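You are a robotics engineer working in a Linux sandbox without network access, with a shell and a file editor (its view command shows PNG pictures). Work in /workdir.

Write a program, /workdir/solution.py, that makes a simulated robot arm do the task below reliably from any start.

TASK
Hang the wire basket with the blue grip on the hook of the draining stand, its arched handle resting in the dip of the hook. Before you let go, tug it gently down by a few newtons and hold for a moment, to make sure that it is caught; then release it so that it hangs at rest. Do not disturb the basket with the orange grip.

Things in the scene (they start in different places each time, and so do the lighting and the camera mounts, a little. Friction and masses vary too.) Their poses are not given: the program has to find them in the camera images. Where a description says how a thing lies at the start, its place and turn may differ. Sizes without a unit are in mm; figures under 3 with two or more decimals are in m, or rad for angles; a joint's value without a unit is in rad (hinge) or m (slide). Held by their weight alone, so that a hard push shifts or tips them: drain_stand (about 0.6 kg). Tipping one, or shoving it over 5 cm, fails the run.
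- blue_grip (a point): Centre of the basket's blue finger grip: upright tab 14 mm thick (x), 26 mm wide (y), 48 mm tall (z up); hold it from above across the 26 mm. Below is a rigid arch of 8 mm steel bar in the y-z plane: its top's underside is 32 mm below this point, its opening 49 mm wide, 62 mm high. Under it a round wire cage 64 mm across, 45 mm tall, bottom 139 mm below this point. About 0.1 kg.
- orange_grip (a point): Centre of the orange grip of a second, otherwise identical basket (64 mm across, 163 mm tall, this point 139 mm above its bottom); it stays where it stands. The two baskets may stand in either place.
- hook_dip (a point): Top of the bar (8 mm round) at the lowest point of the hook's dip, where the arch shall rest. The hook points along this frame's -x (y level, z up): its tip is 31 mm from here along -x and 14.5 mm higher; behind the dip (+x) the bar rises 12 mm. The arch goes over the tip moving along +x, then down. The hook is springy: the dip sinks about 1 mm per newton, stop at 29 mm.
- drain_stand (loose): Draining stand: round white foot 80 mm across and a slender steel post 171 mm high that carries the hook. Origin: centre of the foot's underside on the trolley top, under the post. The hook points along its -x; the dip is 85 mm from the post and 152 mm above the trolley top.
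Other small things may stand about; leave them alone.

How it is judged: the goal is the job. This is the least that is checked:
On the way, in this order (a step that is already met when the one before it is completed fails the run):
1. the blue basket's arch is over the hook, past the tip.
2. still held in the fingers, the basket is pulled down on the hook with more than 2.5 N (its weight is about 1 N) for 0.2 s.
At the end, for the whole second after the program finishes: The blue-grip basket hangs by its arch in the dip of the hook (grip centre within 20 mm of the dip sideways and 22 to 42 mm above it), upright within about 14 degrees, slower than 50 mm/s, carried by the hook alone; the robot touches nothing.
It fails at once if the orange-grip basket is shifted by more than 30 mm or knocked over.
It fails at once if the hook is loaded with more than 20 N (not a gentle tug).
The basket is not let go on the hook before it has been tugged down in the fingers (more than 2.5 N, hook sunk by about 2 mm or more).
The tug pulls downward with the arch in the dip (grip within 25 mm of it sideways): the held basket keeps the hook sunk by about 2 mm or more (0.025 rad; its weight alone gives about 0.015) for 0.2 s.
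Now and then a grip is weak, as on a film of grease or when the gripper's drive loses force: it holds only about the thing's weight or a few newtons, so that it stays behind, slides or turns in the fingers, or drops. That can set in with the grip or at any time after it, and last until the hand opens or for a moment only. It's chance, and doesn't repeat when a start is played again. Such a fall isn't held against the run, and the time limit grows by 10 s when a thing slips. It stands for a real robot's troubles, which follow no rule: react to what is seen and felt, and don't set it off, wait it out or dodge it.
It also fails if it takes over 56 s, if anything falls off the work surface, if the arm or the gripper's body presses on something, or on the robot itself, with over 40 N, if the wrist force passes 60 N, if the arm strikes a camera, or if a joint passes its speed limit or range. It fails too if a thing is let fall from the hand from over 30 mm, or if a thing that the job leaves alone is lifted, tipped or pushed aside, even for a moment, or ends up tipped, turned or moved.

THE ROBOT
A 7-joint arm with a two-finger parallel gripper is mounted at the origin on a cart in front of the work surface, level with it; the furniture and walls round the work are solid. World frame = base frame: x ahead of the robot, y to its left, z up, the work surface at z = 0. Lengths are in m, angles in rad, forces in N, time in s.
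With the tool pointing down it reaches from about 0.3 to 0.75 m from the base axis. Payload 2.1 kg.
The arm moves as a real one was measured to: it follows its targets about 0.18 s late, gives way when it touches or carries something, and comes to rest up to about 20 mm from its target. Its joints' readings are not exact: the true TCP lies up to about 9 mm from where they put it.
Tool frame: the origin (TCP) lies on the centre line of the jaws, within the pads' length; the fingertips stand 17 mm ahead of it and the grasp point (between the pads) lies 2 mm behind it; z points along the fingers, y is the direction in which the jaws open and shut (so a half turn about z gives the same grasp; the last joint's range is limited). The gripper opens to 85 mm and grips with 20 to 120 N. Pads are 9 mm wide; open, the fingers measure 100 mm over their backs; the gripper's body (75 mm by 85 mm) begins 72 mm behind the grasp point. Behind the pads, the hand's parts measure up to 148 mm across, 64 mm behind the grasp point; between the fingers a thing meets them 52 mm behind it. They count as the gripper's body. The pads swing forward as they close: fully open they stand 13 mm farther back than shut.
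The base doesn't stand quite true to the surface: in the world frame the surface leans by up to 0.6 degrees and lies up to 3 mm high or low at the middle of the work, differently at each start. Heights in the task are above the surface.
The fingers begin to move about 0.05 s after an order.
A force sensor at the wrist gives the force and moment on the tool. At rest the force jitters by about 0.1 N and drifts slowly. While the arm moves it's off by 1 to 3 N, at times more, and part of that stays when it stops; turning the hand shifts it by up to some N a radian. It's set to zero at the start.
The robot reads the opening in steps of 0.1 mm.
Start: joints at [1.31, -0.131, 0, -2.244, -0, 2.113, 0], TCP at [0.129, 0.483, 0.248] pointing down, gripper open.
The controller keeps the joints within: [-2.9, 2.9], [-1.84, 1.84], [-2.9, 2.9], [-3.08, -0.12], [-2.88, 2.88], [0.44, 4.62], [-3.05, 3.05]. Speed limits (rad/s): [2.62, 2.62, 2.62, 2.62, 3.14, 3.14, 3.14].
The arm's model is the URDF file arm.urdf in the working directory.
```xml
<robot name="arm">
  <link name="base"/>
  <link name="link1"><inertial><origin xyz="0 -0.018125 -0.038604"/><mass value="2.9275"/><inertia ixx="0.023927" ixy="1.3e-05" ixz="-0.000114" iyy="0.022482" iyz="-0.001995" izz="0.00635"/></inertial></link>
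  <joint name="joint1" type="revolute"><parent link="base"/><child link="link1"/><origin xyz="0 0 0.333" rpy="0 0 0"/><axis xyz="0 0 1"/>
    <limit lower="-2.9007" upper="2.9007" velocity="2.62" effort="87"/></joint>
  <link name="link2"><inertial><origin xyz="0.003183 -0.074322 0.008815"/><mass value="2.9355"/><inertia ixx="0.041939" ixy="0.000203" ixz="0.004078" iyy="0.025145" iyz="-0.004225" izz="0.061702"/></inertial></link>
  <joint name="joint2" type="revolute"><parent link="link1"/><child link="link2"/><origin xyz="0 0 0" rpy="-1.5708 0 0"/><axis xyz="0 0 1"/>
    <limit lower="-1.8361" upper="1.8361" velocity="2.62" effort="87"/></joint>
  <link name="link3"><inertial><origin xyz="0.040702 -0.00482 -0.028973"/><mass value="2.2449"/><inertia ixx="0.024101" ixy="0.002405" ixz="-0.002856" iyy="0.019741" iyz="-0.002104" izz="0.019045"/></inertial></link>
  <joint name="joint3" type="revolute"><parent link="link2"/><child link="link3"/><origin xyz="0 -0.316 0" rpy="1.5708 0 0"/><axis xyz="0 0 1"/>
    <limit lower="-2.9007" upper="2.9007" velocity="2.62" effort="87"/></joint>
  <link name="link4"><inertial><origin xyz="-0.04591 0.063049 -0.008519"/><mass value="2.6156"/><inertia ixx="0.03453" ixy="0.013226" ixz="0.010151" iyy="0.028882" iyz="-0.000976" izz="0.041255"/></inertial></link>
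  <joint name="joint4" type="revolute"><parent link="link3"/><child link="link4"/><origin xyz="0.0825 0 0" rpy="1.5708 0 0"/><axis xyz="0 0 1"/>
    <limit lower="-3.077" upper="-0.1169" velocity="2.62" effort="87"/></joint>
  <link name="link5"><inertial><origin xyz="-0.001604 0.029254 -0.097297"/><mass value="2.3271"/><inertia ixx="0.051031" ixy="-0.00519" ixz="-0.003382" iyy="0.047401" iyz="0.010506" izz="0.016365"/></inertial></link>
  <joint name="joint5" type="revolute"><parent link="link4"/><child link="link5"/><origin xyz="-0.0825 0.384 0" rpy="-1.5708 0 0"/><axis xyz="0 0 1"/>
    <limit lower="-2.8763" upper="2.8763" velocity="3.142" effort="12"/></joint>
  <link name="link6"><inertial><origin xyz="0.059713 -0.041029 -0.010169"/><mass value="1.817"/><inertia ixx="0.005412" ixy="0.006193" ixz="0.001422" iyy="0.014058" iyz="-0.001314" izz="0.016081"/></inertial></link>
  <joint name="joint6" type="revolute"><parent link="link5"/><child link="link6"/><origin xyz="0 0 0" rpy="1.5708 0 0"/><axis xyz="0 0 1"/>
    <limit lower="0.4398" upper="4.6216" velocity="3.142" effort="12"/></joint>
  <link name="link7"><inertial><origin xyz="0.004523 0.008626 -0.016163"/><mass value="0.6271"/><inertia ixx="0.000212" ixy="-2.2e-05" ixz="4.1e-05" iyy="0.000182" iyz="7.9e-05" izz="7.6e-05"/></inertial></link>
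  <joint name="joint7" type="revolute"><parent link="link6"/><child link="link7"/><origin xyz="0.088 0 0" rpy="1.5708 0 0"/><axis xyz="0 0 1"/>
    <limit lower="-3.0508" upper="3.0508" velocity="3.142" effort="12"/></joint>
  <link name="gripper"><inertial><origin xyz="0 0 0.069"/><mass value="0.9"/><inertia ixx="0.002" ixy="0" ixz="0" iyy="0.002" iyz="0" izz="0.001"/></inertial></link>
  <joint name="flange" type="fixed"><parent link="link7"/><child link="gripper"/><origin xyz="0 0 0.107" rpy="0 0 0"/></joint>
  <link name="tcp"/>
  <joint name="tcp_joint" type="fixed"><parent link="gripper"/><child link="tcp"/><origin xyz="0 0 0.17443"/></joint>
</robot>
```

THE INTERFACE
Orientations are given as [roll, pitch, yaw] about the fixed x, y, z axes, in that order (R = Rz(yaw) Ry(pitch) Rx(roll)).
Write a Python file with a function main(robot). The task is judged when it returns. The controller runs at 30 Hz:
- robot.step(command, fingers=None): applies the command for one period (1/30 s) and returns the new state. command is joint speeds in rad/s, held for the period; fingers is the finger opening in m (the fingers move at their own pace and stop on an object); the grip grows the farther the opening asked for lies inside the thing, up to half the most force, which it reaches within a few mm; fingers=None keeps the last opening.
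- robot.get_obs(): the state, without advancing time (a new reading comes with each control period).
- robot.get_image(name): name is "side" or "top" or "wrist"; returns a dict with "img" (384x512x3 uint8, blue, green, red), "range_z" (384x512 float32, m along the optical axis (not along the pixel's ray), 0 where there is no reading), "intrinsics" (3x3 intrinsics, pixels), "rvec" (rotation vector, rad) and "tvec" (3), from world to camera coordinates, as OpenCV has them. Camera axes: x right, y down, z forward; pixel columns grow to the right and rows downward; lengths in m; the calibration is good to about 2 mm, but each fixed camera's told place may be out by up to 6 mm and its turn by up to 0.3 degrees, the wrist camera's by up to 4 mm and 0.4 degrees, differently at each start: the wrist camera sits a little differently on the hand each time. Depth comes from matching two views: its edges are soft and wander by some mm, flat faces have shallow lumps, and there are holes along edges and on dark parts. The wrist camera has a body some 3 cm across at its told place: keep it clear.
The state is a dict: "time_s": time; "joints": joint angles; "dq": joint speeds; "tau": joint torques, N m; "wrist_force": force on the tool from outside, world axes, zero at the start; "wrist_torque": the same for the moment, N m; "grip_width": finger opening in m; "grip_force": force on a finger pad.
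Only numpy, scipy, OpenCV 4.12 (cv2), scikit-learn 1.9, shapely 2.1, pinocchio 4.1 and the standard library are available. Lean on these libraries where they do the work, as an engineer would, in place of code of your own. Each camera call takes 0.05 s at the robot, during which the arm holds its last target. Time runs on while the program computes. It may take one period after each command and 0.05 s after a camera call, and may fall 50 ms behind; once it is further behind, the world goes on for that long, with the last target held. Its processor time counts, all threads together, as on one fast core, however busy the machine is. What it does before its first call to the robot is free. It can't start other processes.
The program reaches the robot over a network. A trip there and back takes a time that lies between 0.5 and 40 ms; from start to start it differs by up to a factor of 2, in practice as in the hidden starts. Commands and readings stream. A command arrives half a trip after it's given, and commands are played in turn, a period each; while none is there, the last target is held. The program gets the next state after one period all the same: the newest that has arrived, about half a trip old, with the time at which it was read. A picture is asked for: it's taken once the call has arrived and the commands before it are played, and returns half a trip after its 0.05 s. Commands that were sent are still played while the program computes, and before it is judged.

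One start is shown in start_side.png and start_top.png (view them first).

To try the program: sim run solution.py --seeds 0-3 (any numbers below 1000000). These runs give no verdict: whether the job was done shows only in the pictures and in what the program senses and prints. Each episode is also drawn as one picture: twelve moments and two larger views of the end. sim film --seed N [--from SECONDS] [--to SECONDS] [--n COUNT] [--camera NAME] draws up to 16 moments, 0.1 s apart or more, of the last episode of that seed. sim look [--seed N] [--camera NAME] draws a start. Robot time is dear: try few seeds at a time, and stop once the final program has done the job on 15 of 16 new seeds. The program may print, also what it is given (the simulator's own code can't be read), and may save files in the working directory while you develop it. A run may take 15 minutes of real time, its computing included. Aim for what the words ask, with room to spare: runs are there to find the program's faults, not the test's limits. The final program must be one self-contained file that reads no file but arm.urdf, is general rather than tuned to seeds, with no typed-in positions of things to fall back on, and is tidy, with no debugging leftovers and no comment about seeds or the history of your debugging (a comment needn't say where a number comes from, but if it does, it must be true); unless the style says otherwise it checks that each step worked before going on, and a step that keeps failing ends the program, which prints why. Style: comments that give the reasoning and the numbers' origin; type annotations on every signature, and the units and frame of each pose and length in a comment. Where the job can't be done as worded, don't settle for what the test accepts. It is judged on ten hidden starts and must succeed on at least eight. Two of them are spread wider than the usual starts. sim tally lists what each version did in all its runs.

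View /workdir/start_side.png

View /workdir/start_top.png

```bash
cd /workdir; ls -la; sim --help; sim run --help; sim look --help; sim film --help; nproc; python3 -c "import matplotlib; print('mpl')"
```

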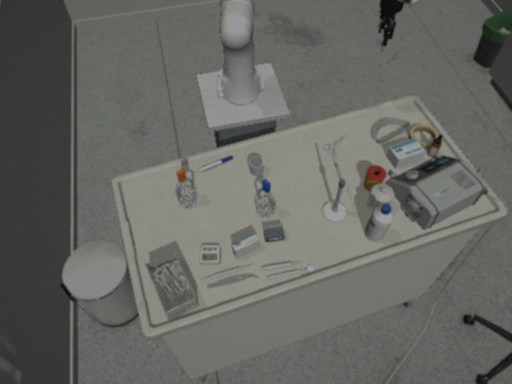

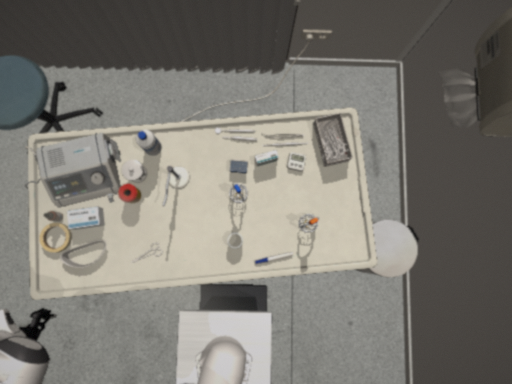

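```text
total 528
drwxr-xr-x  3 agent agent   4096 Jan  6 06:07 .
drwxr-xr-x 23 root  root    4096 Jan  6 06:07 ..
-rw-r--r--  1 agent agent   3549 Jan  1  1970 arm.urdf
drwxr-xr-x  2 agent agent   4096 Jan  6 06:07 pics
-rw-r--r--  1 agent agent 279771 Jan  1  1970 start_side.png
-rw-r--r--  1 agent agent 241490 Jan  1  1970 start_top.png
usage: sim [-h] {run,look,film,tally} ...

positional arguments:
  {run,look,film,tally}

options:
  -h, --help            show this help message and exit
usage: sim run [-h] [--seeds SEEDS] [--film] program

positional arguments:
  program

options:
  -h, --help     show this help message and exit
  --seeds SEEDS
  --film
usage: sim look [-h] [--seed SEED] [--camera CAMERA]

options:
  -h, --help       show this help message and exit
  --seed SEED
  --camera CAMERA
usage: sim film [-h] [--seed SEED] [--from START] [--to STOP] [--n N]
                [--camera CAMERA]

options:
  -h, --help       show this help message and exit
  --seed SEED
  --from START
  --to STOP
  --n N
  --camera CAMERA
4
Traceback (most recent call last):
  File "<string>", line 1, in <module>
    import matplotlib; print('mpl')
    ^^^^^^^^^^^^^^^^^
ModuleNotFoundError: No module named 'matplotlib'
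```

```bash
cd /workdir; mkdir -p data; cat > grab.py <<'E'
import pickle, numpy as np, time
def main(robot):
    o=robot.get_obs()
    d={n:robot.get_image(n) for n in ("side","top","wrist")}
    d['obs']=o
    print(o, [a for a in dir(robot) if not a.startswith('_')])
    for n in ("side","top","wrist"):
        import cv2
        R=cv2.Rodrigues(np.array(d[n]['rvec']))[0]
        print(n,d[n]['intrinsics'],R.T,-R.T@np.ravel(d[n]['tvec']))
    pickle.dump(d,open('data/g%d.pkl'%time.time_ns(),'wb'))
E
time sim run grab.py --seeds 0-5; ls data pics; sim tally
```

```text
seed 0: ran (1.54 s)
  peaks (forces smoothed over 0.04 s; joint_speed as a share of its limit): {'wrist_N': 0.03, 'joint_speed': 0.0}
  printed:
    {'time_s': 0.0, 'joints': array([ 1.30997284e+00, -1.24914120e-01,  5.17304481e-05, -2.24334483e+00,
            4.74381322e-10,  2.11235501e+00,  5.12297468e-05]), 'dq': array([-0.00069451, -0.00021032, -0.00058968, -0.00026729,  0.00017698,
            0.00110887,  0.00020564]), 'tau': array([ -0.06793142, -27.62704642,  -0.16825721,  23.59997238,
             0.67448766,   2.5285956 ,   0.03577104]), 'wrist_force': array([0., 0., 0.]), 'wrist_torque': array([-0.00317701, -0.00205501, -0.00477873]), 'grip_force': 0.0, 'grip_width': 0.085407} ['IKError', 'get_image', 'get_obs', 'step']
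    side [[435.38298106   0.         252.8447977 ]
     [  0.         435.38298106 196.88007359]
     [  0.           0.           1.        ]] [[ 0.18206886  0.81924407 -0.54377393]
     [ 0.98328196 -0.15323488  0.09836489]
     [-0.00274028 -0.55259228 -0.83344722]] [ 1.25115905 -0.21955913  1.20871706]
    top [[405.54771379   0.         255.87722824]
     [  0.         405.54771379 188.23880466]
     [  0.           0.           1.        ]] [[ 0.00265168 -0.99284709  0.11936341]
     [-0.99998989 -0.0021992   0.00392234]
     [-0.00363178 -0.11937261 -0.99284288]] [ 0.40548098 -0.06712137  1.42063994]
    wrist [[364.81153911   0.         257.33325558]
     [  0.         364.81153911 188.54184929]
     [  0.           0.           1.        ]] [[-9.66321777e-01  2.46995920e-01  7.22166053e-02]
     [ 2.57335210e-01  9.28467982e-01  2.67816722e-01]
     [-9.01168167e-04  2.77381006e-01 -9.60759577e-01]] [0.12377472 0.40193521 0.40049703]
seed 1: ran (1.53 s)
  peaks (forces smoothed over 0.04 s; joint_speed as a share of its limit): {'wrist_N': 0.05, 'joint_speed': 0.0}
  printed:
    {'time_s': 0.0, 'joints': array([ 1.31000578e+00, -1.24886381e-01,  6.20247695e-06, -2.24337773e+00,
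            9.23678560e-06,  2.11244413e+00, -1.34704959e-05]), 'dq': array([-0.00067557,  0.00023209,  0.00055126,  0.00044907,  0.00025807,
            0.00064332,  0.00035271]), 'tau': array([ -0.23733308, -27.38568029,  -0.34905785,  23.69506401,
             0.69790545,   2.5557049 ,   0.03510559]), 'wrist_force': array([0., 0., 0.]), 'wrist_torque': array([ 0.0047157 , -0.01078929,  0.00319212]), 'grip_force': 0.0, 'grip_width': 0.085407} ['IKError', 'get_image', 'get_obs', 'step']
    side [[435.38298106   0.         252.8447977 ]
     [  0.         435.38298106 196.88007359]
     [  0.           0.           1.        ]] [[ 0.16024385  0.82221917 -0.54614791]
     [ 0.98703871 -0.13837804  0.081278  ]
     [-0.00874655 -0.55209342 -0.83373638]] [ 1.27869818 -0.20716407  1.2240997 ]
    top [[405.54771379   0.         255.87722824]
     [  0.         405.54771379 188.23880466]
     [  0.           0.           1.        ]] [[-0.01919153 -0.99603985  0.08681187]
     [-0.99980067  0.01864068 -0.00715153]
     [ 0.00550498 -0.08693182 -0.99619905]] [ 0.41671844 -0.06913067  1.41441161]
    wrist [[364.81153911   0.         257.33325558]
     [  0.         364.81153911 188.54184929]
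     [  0.           0.           1.        ]] [[-9.66321786e-01  2.46995609e-01  7.22175574e-02]
     [ 2.57335180e-01  9.28466686e-01  2.67821243e-01]
     [-9.00925027e-04  2.77385620e-01 -9.60758245e-01]] [0.12377372 0.40193568 0.40049936]
seed 2: ran (1.57 s)
  peaks (forces smoothed over 0.04 s; joint_speed as a share of its limit): {'wrist_N': 0.04, 'joint_speed': 0.0}
  printed:
    {'time_s': 0.0, 'joints': array([ 1.31004980e+00, -1.24882358e-01,  2.73598983e-05, -2.24334827e+00,
           -2.65012499e-05,  2.11246838e+00,  8.20737607e-06]), 'dq': array([ 4.32744134e-04,  1.15964439e-04,  1.95901364e-04, -9.54259113e-04,
            1.39321870e-04, -3.82856682e-05,  1.92539831e-04]), 'tau': array([-2.65628993e-02, -2.76736033e+01, -1.48177660e-01,  2.35847720e+01,
            6.81749944e-01,  2.52642736e+00,  7.33208928e-03]), 'wrist_force': array([0., 0., 0.]), 'wrist_torque': array([ 0.00118763,  0.00619595, -0.00337455]), 'grip_force': 0.0, 'grip_width': 0.085407} ['IKError', 'get_image', 'get_obs', 'step']
    side [[435.38298106   0.         252.8447977 ]
     [  0.         435.38298106 196.88007359]
     [  0.           0.           1.        ]] [[ 2.14585899e-01  8.17378022e-01 -5.34645734e-01]
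     [ 9.76704809e-01 -1.79143760e-01  1.18132258e-01]
     [ 7.80264404e-04 -5.47540576e-01 -8.36778769e-01]] [ 1.27145489 -0.22138978  1.22492259]
    top [[405.54771379   0.         255.87722824]
     [  0.         405.54771379 188.23880466]
     [  0.           0.           1.        ]] [[-0.02926209 -0.99260693  0.11779313]
     [-0.99948439  0.03061384  0.00968223]
     [-0.01321674 -0.11744907 -0.99299095]] [ 0.38874618 -0.0874331   1.44133004]
    wrist [[364.81153911   0.         257.33325558]
     [  0.         364.81153911 188.54184929]
     [  0.           0.           1.        ]] [[-9.66321707e-01  2.46996263e-01  7.22163734e-02]
     [ 2.57335475e-01  9.28468060e-01  2.67816196e-01]
     [-9.00996401e-04  2.77380439e-01 -9.60759741e-01]] [0.12377285 0.40193697 0.40049972]
seed 3: ran (1.55 s)
  peaks (forces smoothed over 0.04 s; joint_speed as a share of its limit): {'wrist_N': 0.04, 'joint_speed': 0.0}
  printed:
    {'time_s': 0.0, 'joints': array([ 1.31001822e+00, -1.24888319e-01, -5.64520187e-06, -2.24335129e+00,
            5.32159682e-05,  2.11242427e+00,  1.85268211e-05]), 'dq': array([ 9.27456015e-05,  3.26429088e-04, -1.39565242e-04, -4.29849533e-04,
            1.24622043e-05, -7.93771279e-04, -3.39382679e-04]), 'tau': array([  0.23646282, -27.61309427,   0.12775363,  23.57530029,
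             0.68663328,   2.54541964,   0.04057362]), 'wrist_force': array([0., 0., 0.]), 'wrist_torque': array([-0.0031385 , -0.00436308, -0.00667191]), 'grip_force': 0.0, 'grip_width': 0.085407} ['IKError', 'get_image', 'get_obs', 'step']
    side [[435.38298106   0.         252.8447977 ]
     [  0.         435.38298106 196.88007359]
     [  0.           0.           1.        ]] [[ 0.19281295  0.83578827 -0.51408281]
     [ 0.98112665 -0.15640989  0.11369447]
     [ 0.01461686 -0.52630211 -0.850172  ]] [ 1.23841402 -0.2188699   1.22604269]
    top [[405.54771379   0.         255.87722824]
     [  0.         405.54771379 188.23880466]
     [  0.           0.           1.        ]] [[-0.0124058  -0.99358143  0.11243683]
     [-0.99989935  0.01310098  0.00544611]
     [-0.00688418 -0.11235795 -0.99364395]] [ 0.39228542 -0.08198783  1.43328078]
    wrist [[364.81153911   0.         257.33325558]
     [  0.         364.81153911 188.54184929]
     [  0.           0.           1.        ]] [[-9.66321729e-01  2.46996154e-01  7.22164550e-02]
     [ 2.57335393e-01  9.28467975e-01  2.67816569e-01]
     [-9.01003114e-04  2.77380820e-01 -9.60759631e-01]] [0.12377431 0.40193618 0.40049785]
seed 4: ran (1.52 s)
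  peaks (forces smoothed over 0.04 s; joint_speed as a share of its limit): {'wrist_N': 0.05, 'joint_speed': 0.0}
  printed:
    {'time_s': 0.0, 'joints': array([ 1.31001361e+00, -1.24884984e-01,  1.80061637e-05, -2.24332533e+00,
            1.61946152e-05,  2.11242499e+00, -5.26013436e-05]), 'dq': array([-2.10913093e-04, -3.38372822e-04, -7.05496136e-04, -3.36677105e-04,
            1.44636190e-05,  6.03620958e-06, -2.61852831e-04]), 'tau': array([-1.61972414e-01, -2.74169263e+01, -3.06716524e-01,  2.36733247e+01,
            6.70658685e-01,  2.58325289e+00,  5.41275237e-04]), 'wrist_force': array([0., 0., 0.]), 'wrist_torque': array([ 0.01239252, -0.00890083,  0.01330815]), 'grip_force': 0.0, 'grip_width': 0.085407} ['IKError', 'get_image', 'get_obs', 'step']
    side [[435.38298106   0.         252.8447977 ]
     [  0.         435.38298106 196.88007359]
     [  0.           0.           1.        ]] [[ 0.13131609  0.83299776 -0.53746703]
     [ 0.99125192 -0.10308208  0.08242401]
     [ 0.01325579 -0.54358883 -0.83924697]] [ 1.26478119 -0.20439529  1.2297512 ]
    top [[405.54771379   0.         255.87722824]
     [  0.         405.54771379 188.23880466]
     [  0.           0.           1.        ]] [[-0.03274399 -0.99275199  0.11563439]
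     [-0.99944032  0.03173085 -0.01059197]
     [ 0.00684602 -0.1159165  -0.99323537]] [ 0.41549255 -0.06920807  1.41377509]
    wrist [[364.81153911   0.         257.33325558]
     [  0.         364.81153911 188.54184929]
     [  0.           0.           1.        ]] [[-9.66321783e-01  2.46995568e-01  7.22177330e-02]
     [ 2.57335190e-01  9.28466578e-01  2.67821608e-01]
     [-9.01001177e-04  2.77386018e-01 -9.60758131e-01]] [0.12377364 0.40193528 0.40049946]
seed 5: ran (1.57 s)
  peaks (forces smoothed over 0.04 s; joint_speed as a share of its limit): {'wrist_N': 0.04, 'joint_speed': 0.0}
  printed:
    {'time_s': 0.0, 'joints': array([ 1.31002062e+00, -1.24916877e-01,  9.32484117e-06, -2.24340255e+00,
            2.21792475e-05,  2.11238163e+00, -6.26379835e-05]), 'dq': array([-4.56716432e-04, -2.39298359e-04,  5.98131754e-05,  5.35482296e-04,
            3.94646365e-04, -9.59376009e-04, -1.13083845e-04]), 'tau': array([ -0.06667364, -27.73042936,  -0.18696545,  23.53933007,
             0.66261745,   2.51754683,   0.04669776]), 'wrist_force': array([0., 0., 0.]), 'wrist_torque': array([-0.00104731,  0.00280332,  0.00449375]), 'grip_force': 0.0, 'grip_width': 0.085407} ['IKError', 'get_image', 'get_obs', 'step']
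    side [[435.38298106   0.         252.8447977 ]
     [  0.         435.38298106 196.88007359]
     [  0.           0.           1.        ]] [[ 0.22066039  0.80558672 -0.54985364]
     [ 0.97535016 -0.18284542  0.1235298 ]
     [-0.00102426 -0.56355798 -0.82607588]] [ 1.27971232 -0.22847075  1.21375327]
    top [[405.54771379   0.         255.87722824]
     [  0.         405.54771379 188.23880466]
     [  0.           0.           1.        ]] [[-0.01977954 -0.99169807  0.12705787]
     [-0.99977979  0.02050972  0.004441  ]
     [-0.00701005 -0.12694204 -0.99188536]] [ 0.381889   -0.08388381  1.4391447 ]
    wrist [[364.81153911   0.         257.33325558]
     [  0.         364.81153911 188.54184929]
     [  0.           0.           1.        ]] [[-9.66321832e-01  2.46995808e-01  7.22162584e-02]
     [ 2.57335006e-01  9.28468210e-01  2.67816128e-01]
     [-9.01039405e-04  2.77380342e-01 -9.60759769e-01]] [0.12377335 0.40193687 0.40049867]
6 run
data:
g1799215705225602190.pkl
g1799215705426808592.pkl
g1799215705690820515.pkl
g1799215705974031532.pkl
g1799215716597116391.pkl
g1799215716710808042.pkl

pics:
version 1, grab.py: 6 runs, on seeds 0-5; peak wrist force 0 N, highest fall 0 mm, largest shift of a thing to be left alone 0 mm
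The program as it stands hasn't run.

real	0m27.889s
user	0m0.061s
sys	0m0.000s
```

```bash
cd /workdir; cat > viz.py <<'E'
import pickle, glob, cv2, numpy as np
def cloud(im):
    K=np.array(im['intrinsics']);R=cv2.Rodrigues(np.array(im['rvec']))[0];t=np.ravel(im['tvec'])
    z=im['range_z'];v,u=np.mgrid[:384,:512]
    P=np.stack([(u-K[0,2])/K[0,0]*z,(v-K[1,2])/K[1,1]*z,z],-1)
    return (P-t)@R
def hmap(im,lo=-0.02,hi=0.2):
    P=cloud(im);h=np.clip((P[...,2]-lo)/(hi-lo),0,1)
    c=cv2.applyColorMap((h*255).astype(np.uint8),cv2.COLORMAP_TURBO);c[im['range_z']==0]=0
    return c
if __name__=='__main__':
    rows=[]
    for f in sorted(glob.glob('data/g*.pkl')):
        d=pickle.load(open(f,'rb'))
        rows.append(np.hstack([d['top']['img'][90:320,10:400],hmap(d['top'])[90:320,10:400],d['side']['img'][90:320,110:500],hmap(d['side'])[90:320,110:500]]))
    cv2.imwrite('pics/a.png',cv2.resize(np.vstack(rows),None,fx=1.25,fy=1.25))
    cv2.imwrite('pics/b.png',np.hstack([d['wrist']['img'],hmap(d['wrist'],-1,.4)]))
E
python3 viz.py
```

View /workdir/pics/a.png

View /workdir/pics/b.png

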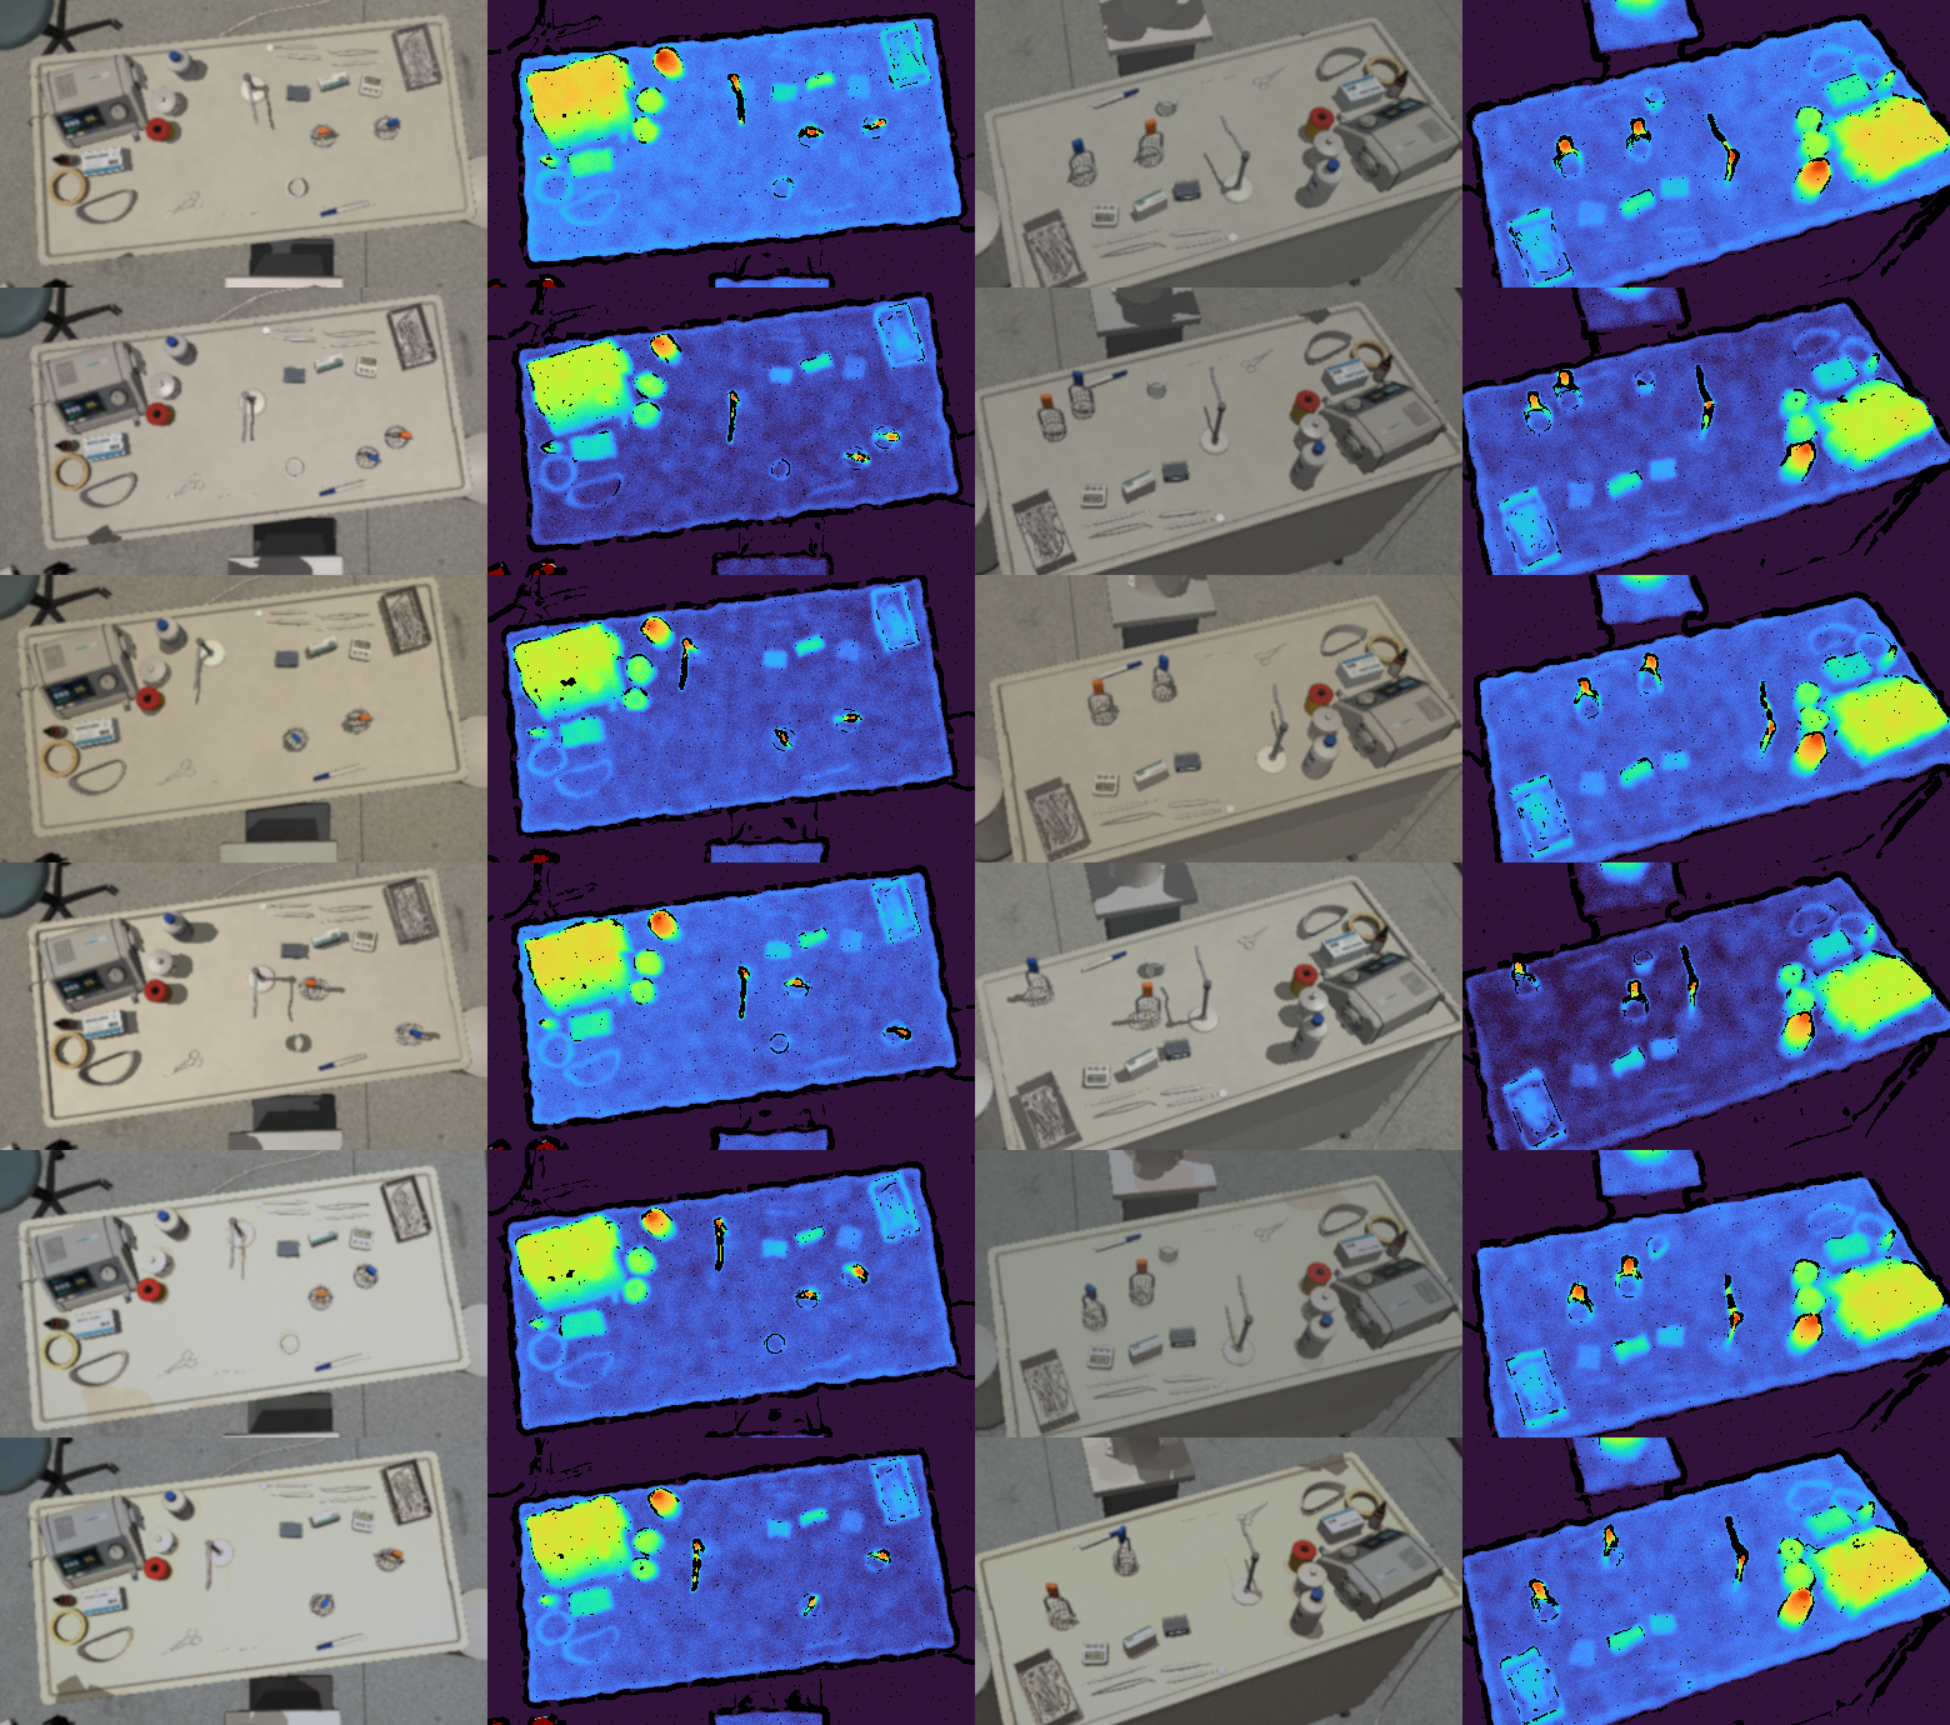

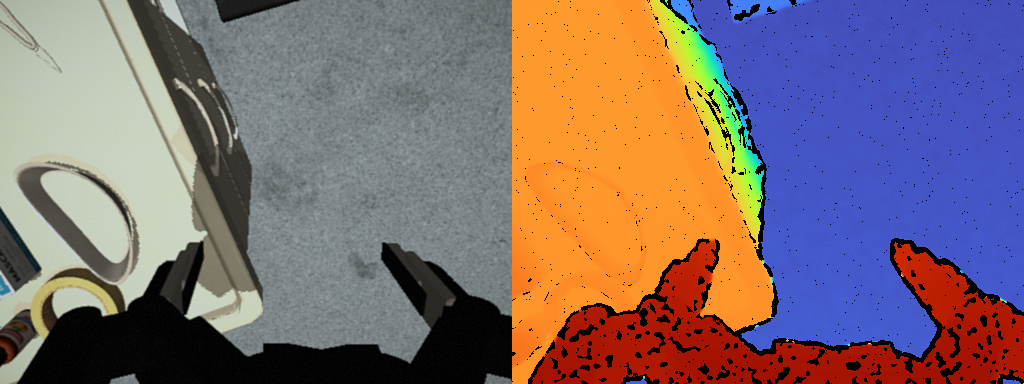

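```bash
cd /workdir; cat > v2.py <<'E'
from viz import *
import pinocchio as pin
from sklearn.cluster import DBSCAN
np.set_printoptions(precision=4,suppress=True)
m=pin.buildModelFromUrdf('arm.urdf');D=m.createData()
rows=[]
for f in sorted(glob.glob('data/g*.pkl')):
    d=pickle.load(open(f,'rb'))
    pin.framesForwardKinematics(m,D,d['obs']['joints']);T=D.oMf[m.getFrameId('tcp')].homogeneous
    im=d['wrist'];C=np.eye(4);C[:3,:3]=cv2.Rodrigues(np.array(im['rvec']))[0];C[:3,3]=np.ravel(im['tvec'])
    if not rows: print(T,np.linalg.inv(T)@np.linalg.inv(C))
    row=[]
    for n in('top','side'):
        im=d[n];P=cloud(im);ok=(im['range_z']>0)&(P[...,2]>.1)&(P[...,2]<.21)&(P[...,0]>.25)&(P[...,0]<.85)&(abs(P[...,1])<.5)
        p=P[ok];c=cv2.cvtColor(im['img'],cv2.COLOR_BGR2HSV)[ok]
        l=DBSCAN(.02,min_samples=3).fit_predict(p[:,:2])
        for k in range(l.max()+1):
            q=p[l==k];cc=c[l==k]
            print(n,len(q),q.mean(0),q[:,2].max().round(3),np.sqrt(np.linalg.eigvalsh(np.cov(q[:,:2].T))),cc[np.argsort(-cc[:,1].astype(int))[:8]].mean(0))
    print()
    rows.append(1)
d=pickle.load(open(sorted(glob.glob('data/g*.pkl'))[0],'rb'))
cv2.imwrite('pics/a.png',cv2.resize(np.vstack([np.hstack([d[n]['img'][130:260,150:370],hmap(d[n])[130:260,150:370]]) for n in('top','side')]),None,fx=4,fy=4,interpolation=cv2.INTER_NEAREST))
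E
python3 v2.py
```

View /workdir/pics/a.png

```text
[[ 0.2579  0.9662 -0.0016  0.1288]
 [ 0.9662 -0.2579 -0.0059  0.4827]
 [-0.0061 -0.     -1.      0.2454]
 [ 0.      0.      0.      1.    ]] [[-0.0006  0.9591  0.2832 -0.0803]
 [-1.     -0.0008  0.0007  0.016 ]
 [ 0.0009 -0.2832  0.9591 -0.1547]
 [ 0.      0.      0.      1.    ]]
top 320 [0.718  0.269  0.1403] 0.176 [0.0147 0.016 ] [110.  175.  124.5]
top 1444 [0.6569 0.4468 0.1144] 0.127 [0.0299 0.0421] [103.75  182.625  31.5  ]
top 40 [0.6666 0.0923 0.1362] 0.168 [0.0033 0.0087] [ 21.     21.625 146.875]
top 11 [0.6292 0.3247 0.1018] 0.104 [0.0032 0.005 ] [ 17.5    21.75  158.375]
top 4 [0.5721 0.0783 0.1132] 0.124 [0.0018 0.0029] [ 20.5   26.   162.75]
top 24 [ 0.5612 -0.2787  0.1343] 0.158 [0.0031 0.0068] [109.125 192.875 136.375]
top 27 [ 0.5371 -0.1047  0.1419] 0.162 [0.0039 0.0078] [ 11.   198.   209.25]
side 1403 [0.666  0.4495 0.1117] 0.123 [0.0288 0.0409] [103.375  50.375  60.5  ]
side 65 [ 0.5332 -0.0978  0.1375] 0.161 [0.0054 0.0067] [ 12.125 200.125 100.375]
side 79 [ 0.5532 -0.2742  0.1371] 0.16 [0.0069 0.0098] [108.125 201.625  76.375]
side 52 [0.648  0.0973 0.1359] 0.172 [0.0026 0.0235] [61.375 14.25  83.375]
side 426 [0.7305 0.2719 0.1343] 0.169 [0.014  0.0168] [109.875 171.    101.125]

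top 215 [0.7164 0.2711 0.128 ] 0.159 [0.0126 0.0133] [110.5   177.625 123.75 ]
top 432 [0.6727 0.4511 0.1028] 0.114 [0.025 0.031] [ 16.25  26.25 159.25]
top 15 [0.5758 0.0844 0.1388] 0.159 [0.0026 0.0052] [ 66.375  17.5   107.625]
top 3 [0.5884 0.4308 0.1014] 0.103 [0.0011 0.005 ] [ 15.3333  22.3333 133.6667]
top 5 [0.5426 0.0888 0.1129] 0.124 [0.0006 0.0072] [  7.6  18.4 155.2]
top 33 [ 0.47   -0.3225  0.128 ] 0.153 [0.0043 0.0075] [ 10.875 196.125 213.25 ]
top 22 [ 0.4179 -0.2382  0.1272] 0.145 [0.0028 0.008 ] [109.5   170.125 141.5  ]
side 54 [ 0.4171 -0.2361  0.1319] 0.152 [0.0049 0.0068] [107.75  200.25   58.375]
side 50 [ 0.4694 -0.317   0.1274] 0.152 [0.0045 0.0073] [ 11.25  201.375 103.   ]
side 23 [0.5629 0.0944 0.1385] 0.159 [0.0037 0.0141] [ 47.125  13.25  111.875]
side 456 [0.669  0.4543 0.1023] 0.111 [0.0237 0.0266] [ 46.25   23.625 117.375]
side 270 [0.7322 0.2722 0.127 ] 0.162 [0.0109 0.0125] [110.375 169.125 110.   ]

top 242 [0.7145 0.2781 0.127 ] 0.16 [0.013  0.0137] [109.75 169.75 107.75]
top 616 [0.6636 0.4602 0.1035] 0.115 [0.0249 0.0311] [ 18.875  45.25  155.5  ]
top 31 [0.6686 0.1971 0.1311] 0.158 [0.0041 0.0101] [ 20.875  39.375 146.25 ]
top 14 [ 0.4768 -0.2182  0.1293] 0.144 [0.002  0.0084] [ 11.    202.375 189.75 ]
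top 11 [ 0.4293 -0.0469  0.1411] 0.147 [0.0018 0.0056] [108.75  177.25  143.125]
side 67 [ 0.4276 -0.0535  0.1328] 0.16 [0.0061 0.0109] [108.    194.375  94.375]
side 50 [ 0.4783 -0.2278  0.1373] 0.161 [0.0049 0.0089] [ 11.625 199.125 122.875]
side 976 [0.6738 0.4528 0.1051] 0.117 [0.0284 0.033 ] [ 19.625  37.75  142.5  ]
side 41 [0.6693 0.1879 0.136 ] 0.166 [0.0034 0.0137] [21.5   24.375 90.   ]
side 386 [0.7347 0.2676 0.1302] 0.166 [0.0138 0.0142] [109.625 163.375 102.   ]

top 296 [0.7192 0.2727 0.135 ] 0.173 [0.0145 0.0165] [110.125 175.25  119.625]
top 1138 [0.6622 0.4518 0.1114] 0.124 [0.0275 0.0392] [104.375 164.75   25.125]
top 16 [0.5796 0.056  0.1366] 0.163 [0.0025 0.0036] [15.875 23.875 86.25 ]
top 27 [ 0.5529 -0.0778  0.1341] 0.155 [0.0038 0.0073] [ 11.375 202.    193.625]
top 17 [ 0.4159 -0.3446  0.1439] 0.152 [0.0024 0.006 ] [110.   189.   137.75]
side 36 [ 0.414  -0.3482  0.1205] 0.138 [0.0039 0.0067] [109.375 193.75   69.25 ]
side 404 [0.6799 0.4601 0.1022] 0.109 [0.0246 0.0268] [ 22.125  20.625 152.75 ]
side 48 [ 0.5444 -0.078   0.1265] 0.15 [0.0043 0.0071] [ 11.875 197.875 121.   ]
side 20 [0.5722 0.0612 0.1335] 0.153 [0.0025 0.0069] [28.75 17.5  85.75]
side 322 [0.7309 0.2753 0.1254] 0.158 [0.0119 0.0141] [109.75  168.375 123.   ]

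top 255 [0.711  0.2722 0.1293] 0.164 [0.0124 0.0147] [110.    177.625 139.375]
top 794 [0.6595 0.4551 0.1042] 0.113 [0.0261 0.0321] [ 97.5    37.375 148.   ]
top 25 [0.6952 0.1089 0.1318] 0.158 [0.0033 0.0114] [ 73.25   12.875 139.   ]
top 13 [0.6265 0.1095 0.1104] 0.12 [0.0006 0.0121] [  4.125  10.375 152.5  ]
top 45 [ 0.5638 -0.2448  0.1339] 0.157 [0.0055 0.007 ] [108.75  189.125 126.75 ]
top 25 [ 0.5109 -0.1158  0.1301] 0.154 [0.0042 0.0063] [ 15.125 187.125 188.75 ]
side 86 [ 0.5118 -0.1214  0.1384] 0.165 [0.0066 0.0076] [ 12.625 160.375 139.625]
side 1168 [0.6684 0.4506 0.1078] 0.119 [0.0276 0.0382] [ 98.125  44.25  114.25 ]
side 81 [ 0.5695 -0.2497  0.1354] 0.159 [0.0062 0.0102] [110.    147.5   125.625]
side 5 [0.5878 0.1144 0.103 ] 0.107 [0.0003 0.0062] [ 40.    7.  114.4]
side 49 [0.6825 0.105  0.1358] 0.167 [0.0034 0.0222] [ 32.625  13.125 107.25 ]
side 327 [0.7285 0.2673 0.1303] 0.166 [0.0132 0.0142] [111.375 142.625 115.125]

top 261 [0.7175 0.2708 0.1294] 0.166 [0.0134 0.0149] [110.    174.25  137.625]
top 1039 [0.6597 0.4523 0.1067] 0.116 [0.0272 0.0375] [107.125 175.25   22.625]
top 31 [0.5838 0.1799 0.1259] 0.159 [0.0046 0.0129] [ 12.625  27.5   112.625]
top 29 [ 0.5572 -0.3055  0.1316] 0.151 [0.0037 0.0069] [ 12.875 196.25  138.125]
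top 13 [0.5186 0.1865 0.1094] 0.123 [0.0016 0.0126] [  9.625  22.125 146.125]
top 17 [ 0.4406 -0.1198  0.1225] 0.139 [0.0028 0.0052] [109.25 178.   171.  ]
side 49 [ 0.4361 -0.1217  0.1327] 0.156 [0.0044 0.0097] [109.    204.875  57.75 ]
side 1350 [0.667  0.4451 0.1115] 0.125 [0.0299 0.0414] [86.25  72.    64.125]
side 34 [0.5864 0.176  0.1341] 0.164 [0.0028 0.0075] [40.125 26.625 66.75 ]
side 3 [0.6198 0.3226 0.102 ] 0.105 [0.002  0.0048] [ 22.6667  17.6667 162.3333]
side 92 [ 0.5582 -0.3124  0.133 ] 0.159 [0.0059 0.0106] [ 11.125 209.     69.25 ]
side 417 [0.7288 0.2659 0.1333] 0.171 [0.0139 0.0191] [109.875 165.5   119.   ]
```

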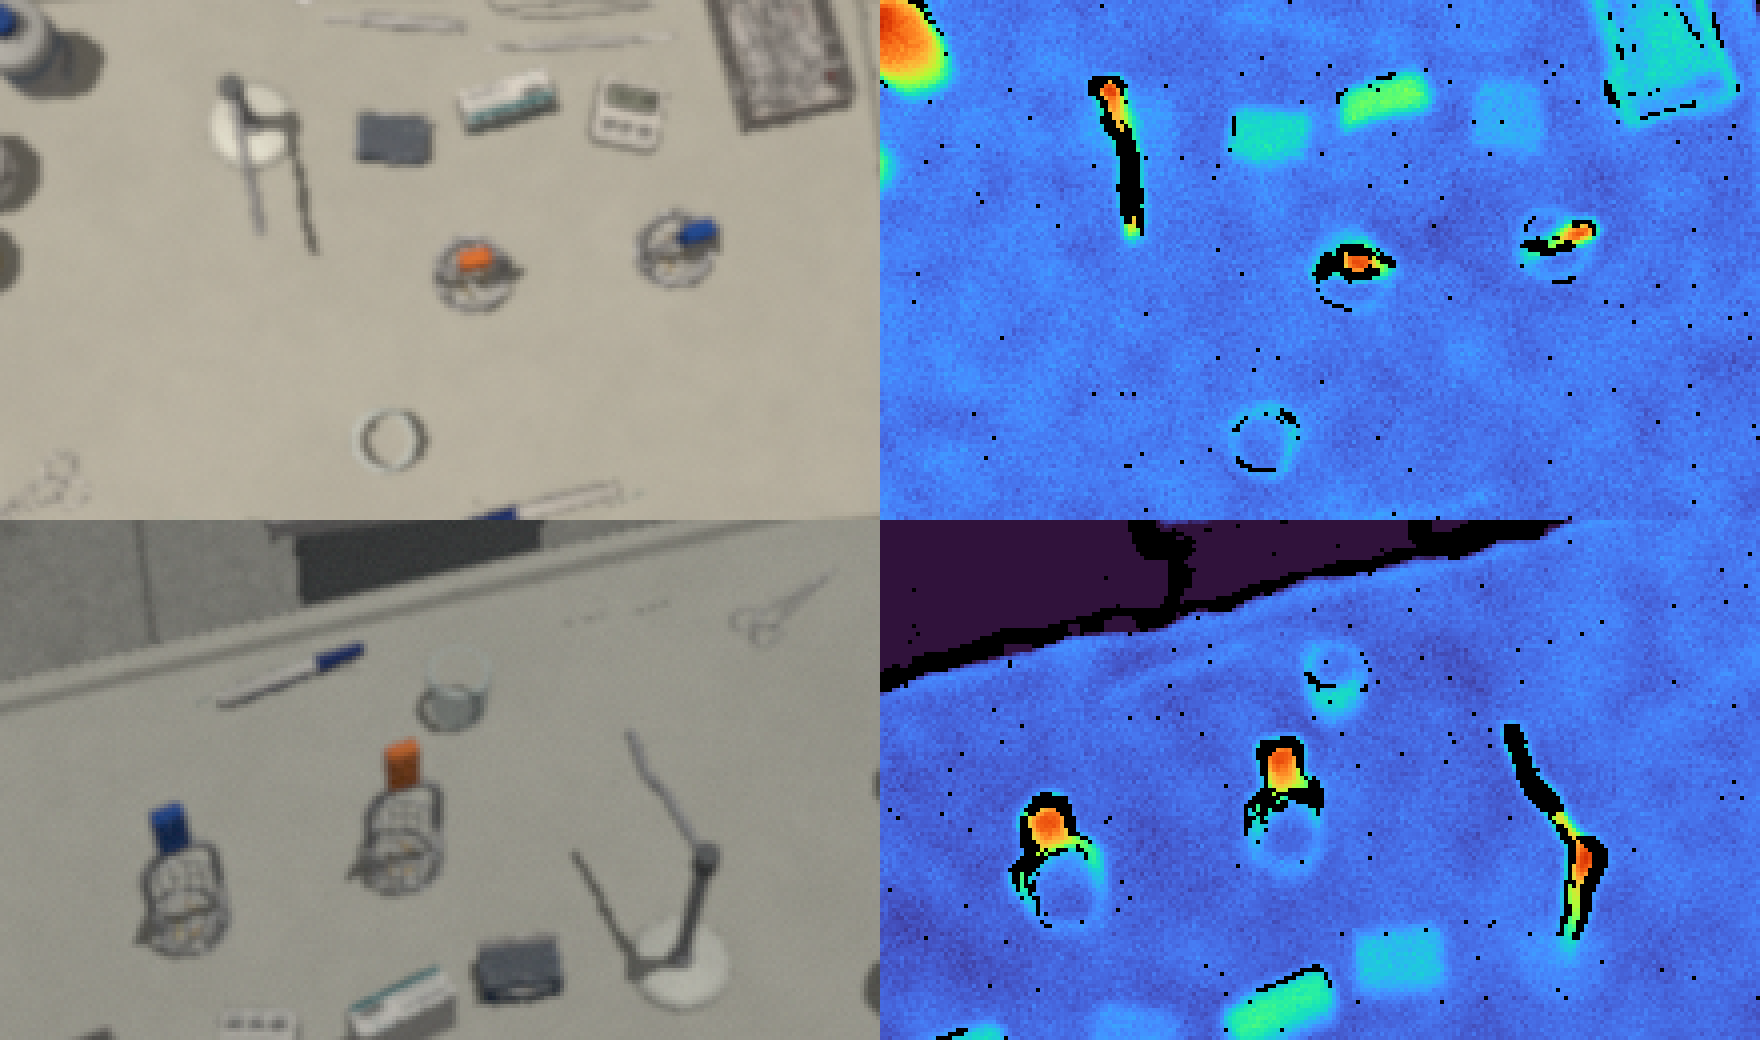

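```bash
cd /workdir; cat > coarse.py <<'E'
import numpy as np, cv2
from scipy import ndimage
class View:
    def __init__(s,im):
        s.img=im['img'];s.z=im['range_z'];s.K=np.array(im['intrinsics'],float)
        s.R=cv2.Rodrigues(np.array(im['rvec'],float))[0];s.t=np.ravel(im['tvec']);s.c=-s.R.T@s.t
        v,u=np.mgrid[:384,:512].astype(np.float32)
        s.rays=np.stack([(u-s.K[0,2])/s.K[0,0],(v-s.K[1,2])/s.K[1,1],np.ones_like(u)],-1).astype(np.float32)@s.R.astype(np.float32)
        s.P=s.rays*s.z[...,None]+s.c.astype(np.float32)
        s.hsv=cv2.cvtColor(s.img,cv2.COLOR_BGR2HSV)
    def proj(s,p):
        q=(p@s.R.T+s.t)@s.K.T
        return q[...,:2]/q[...,2:]
    def on_plane(s,uv,z):
        r=np.array([(uv[0]-s.K[0,2])/s.K[0,0],(uv[1]-s.K[1,2])/s.K[1,1],1])@s.R
        return s.c+r*(z-s.c[2])/r[2]
BLUE=((100,110,25),(122,255,255));ORANGE=((5,140,50),(18,255,255))
def find_grip(views,col):
    c=[]
    for v in views:
        n,l,st,ce=cv2.connectedComponentsWithStats(cv2.inRange(v.hsv,*col))
        tall=(v.z>0)&(v.P[...,2]>.08)&(v.P[...,2]<.25)
        cc=[]
        for k in range(1,n):
            if not 6<=st[k,4]<300: continue
            p=v.on_plane(ce[k],.139)
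            u,w=np.round(ce[k]).astype(int)
            sl=np.s_[max(w-14,0):w+15,max(u-14,0):u+15]
            cc.append((p,tall[sl].sum(),st[k,4]))
        c.append(cc)
    out=[]
    for a in c[0]:
        for b in c[1]:
            d=np.linalg.norm(a[0]-b[0])
            if d<.04: out.append((round(d,4),a[0].round(3),b[0].round(3),a[1:],b[1:]))
    return out
HOOK=np.array([[-.116,.162],[-.1,.155],[-.085,.148],[-.07,.155],[-.055,.16],[-.04,.16],[-.02,.16],[0,.165],[0,.14],[0,.115],[0,.09]])
def find_stand(views):
    maps=[]
    for v in views:
        m=((v.z==0)|((v.P[...,2]>.06)&(v.P[...,2]<.22))).astype(np.float32)
        maps.append(cv2.GaussianBlur(m,(0,0),1.2)-1.3*cv2.blur(m,(21,21)))
    seeds=np.vstack([v.P[(v.z>0)&(v.P[...,2]>.12)&(v.P[...,2]<.2)&(m>.2)][:,:2] for v,m in zip(views,maps)])
    seeds=seeds[(np.hypot(*seeds.T)>.25)&(np.hypot(*seeds.T)<.95)]
    xy=np.unique(np.round(seeds/.005),axis=0)*.005
    yaw=np.radians(np.arange(-180,180,4))
    d=np.stack([np.cos(yaw),np.sin(yaw)],-1)
    P=np.zeros((len(xy),len(yaw),len(HOOK),3),np.float32)
    P[...,:2]=xy[:,None,None]+d[None,:,None]*HOOK[:,:1];P[...,2]=HOOK[:,1]
    sc=0
    for v,m in zip(views,maps):
        uv=np.round(v.proj(P)).astype(int)
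        sc=sc+m[np.clip(uv[...,1],0,383),np.clip(uv[...,0],0,511)].mean(-1)
    i,j=np.unravel_index(sc.argmax(),sc.shape)
    far=np.linalg.norm(xy-xy[i],axis=1)>.15
    return xy[i],yaw[j],sc.max(),sc[far].max(),len(xy)
if __name__=='__main__':
    import glob,pickle,time
    for f in sorted(glob.glob('data/g*.pkl')):
        d=pickle.load(open(f,'rb'));t=time.process_time();V=[View(d[n]) for n in('top','side')]
        for c in BLUE,ORANGE:
            for o in find_grip(V,c):print(o)
            print('-')
        print(find_stand(V),time.process_time()-t);print()
E
OMP_NUM_THREADS=1 python3 coarse.py
```

```text
(np.float64(0.0238), array([0.734, 0.284, 0.139]), array([0.711, 0.291, 0.139]), (np.int64(337), np.int32(39)), (np.int64(448), np.int32(61)))
(np.float64(0.0091), array([ 0.562, -0.278,  0.139]), array([ 0.554, -0.273,  0.139]), (np.int64(31), np.int32(33)), (np.int64(86), np.int32(73)))
-
(np.float64(0.0115), array([ 0.54 , -0.102,  0.139]), array([ 0.53 , -0.097,  0.139]), (np.int64(30), np.int32(32)), (np.int64(76), np.int32(68)))
-
(array([0.675, 0.095], dtype=float32), np.float64(0.20943951023931956), np.float32(1.1568037), np.float32(0.75832975), 127) 0.10036552099999996

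(np.float64(0.0083), array([0.725, 0.279, 0.139]), array([0.719, 0.284, 0.139]), (np.int64(253), np.int32(40)), (np.int64(290), np.int32(56)))
(np.float64(0.0079), array([ 0.418, -0.24 ,  0.139]), array([ 0.422, -0.233,  0.139]), (np.int64(30), np.int32(25)), (np.int64(58), np.int32(61)))
-
(np.float64(0.0074), array([ 0.474, -0.322,  0.139]), array([ 0.476, -0.315,  0.139]), (np.int64(42), np.int32(33)), (np.int64(61), np.int32(65)))
-
(array([0.585, 0.085], dtype=float32), np.float64(0.0), np.float32(1.1611757), np.float32(0.5166211), 80) 0.08055965899999995

(np.float64(0.0076), array([0.724, 0.29 , 0.139]), array([0.72 , 0.283, 0.139]), (np.int64(291), np.int32(39)), (np.int64(390), np.int32(60)))
(np.float64(0.009), array([ 0.428, -0.047,  0.139]), array([ 0.432, -0.055,  0.139]), (np.int64(14), np.int32(20)), (np.int64(73), np.int32(58)))
-
(np.float64(0.0074), array([ 0.477, -0.22 ,  0.139]), array([ 0.479, -0.227,  0.139]), (np.int64(19), np.int32(33)), (np.int64(60), np.int32(73)))
-
(array([0.675, 0.19 ], dtype=float32), np.float64(-0.06981317007977318), np.float32(0.9846444), np.float32(0.5089867), 98) 0.08140546699999995

(np.float64(0.0138), array([0.734, 0.286, 0.139]), array([0.721, 0.289, 0.139]), (np.int64(324), np.int32(40)), (np.int64(318), np.int32(60)))
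(np.float64(0.0113), array([ 0.412, -0.348,  0.139]), array([ 0.422, -0.342,  0.139]), (np.int64(17), np.int32(31)), (np.int64(43), np.int32(65)))
-
(np.float64(0.0041), array([ 0.55 , -0.082,  0.139]), array([ 0.553, -0.079,  0.139]), (np.int64(34), np.int32(33)), (np.int64(54), np.int32(68)))
-
(array([0.585, 0.055], dtype=float32), np.float64(-0.06981317007977318), np.float32(1.2252865), np.float32(0.68330973), 77) 0.08613961799999992

(np.float64(0.0124), array([0.724, 0.283, 0.139]), array([0.712, 0.286, 0.139]), (np.int64(311), np.int32(41)), (np.int64(362), np.int32(44)))
(np.float64(0.0098), array([ 0.566, -0.244,  0.139]), array([ 0.558, -0.249,  0.139]), (np.int64(58), np.int32(34)), (np.int64(90), np.int32(24)))
-
(np.float64(0.0105), array([ 0.511, -0.117,  0.139]), array([ 0.5  , -0.119,  0.139]), (np.int64(29), np.int32(28)), (np.int64(99), np.int32(21)))
-
(array([0.695     , 0.09999999], dtype=float32), np.float64(-0.06981317007977318), np.float32(1.0349001), np.float32(0.47249126), 111) 0.08392805199999998

(np.float64(0.0179), array([0.727, 0.281, 0.139]), array([0.711, 0.287, 0.139]), (np.int64(306), np.int32(37)), (np.int64(450), np.int32(58)))
(np.float64(0.0069), array([ 0.439, -0.12 ,  0.139]), array([ 0.434, -0.125,  0.139]), (np.int64(25), np.int32(26)), (np.int64(60), np.int32(62)))
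-
(np.float64(0.0021), array([ 0.561, -0.309,  0.139]), array([ 0.562, -0.311,  0.139]), (np.int64(35), np.int32(31)), (np.int64(100), np.int32(65)))
(np.float64(0.0323), array([0.545, 0.32 , 0.139]), array([0.576, 0.309, 0.139]), (np.int64(47), np.int32(9)), (np.int64(171), np.int32(9)))
-
(array([0.59999996, 0.175     ], dtype=float32), np.float64(0.0), np.float32(1.1258285), np.float32(0.8469682), 91) 0.05424189899999998
```

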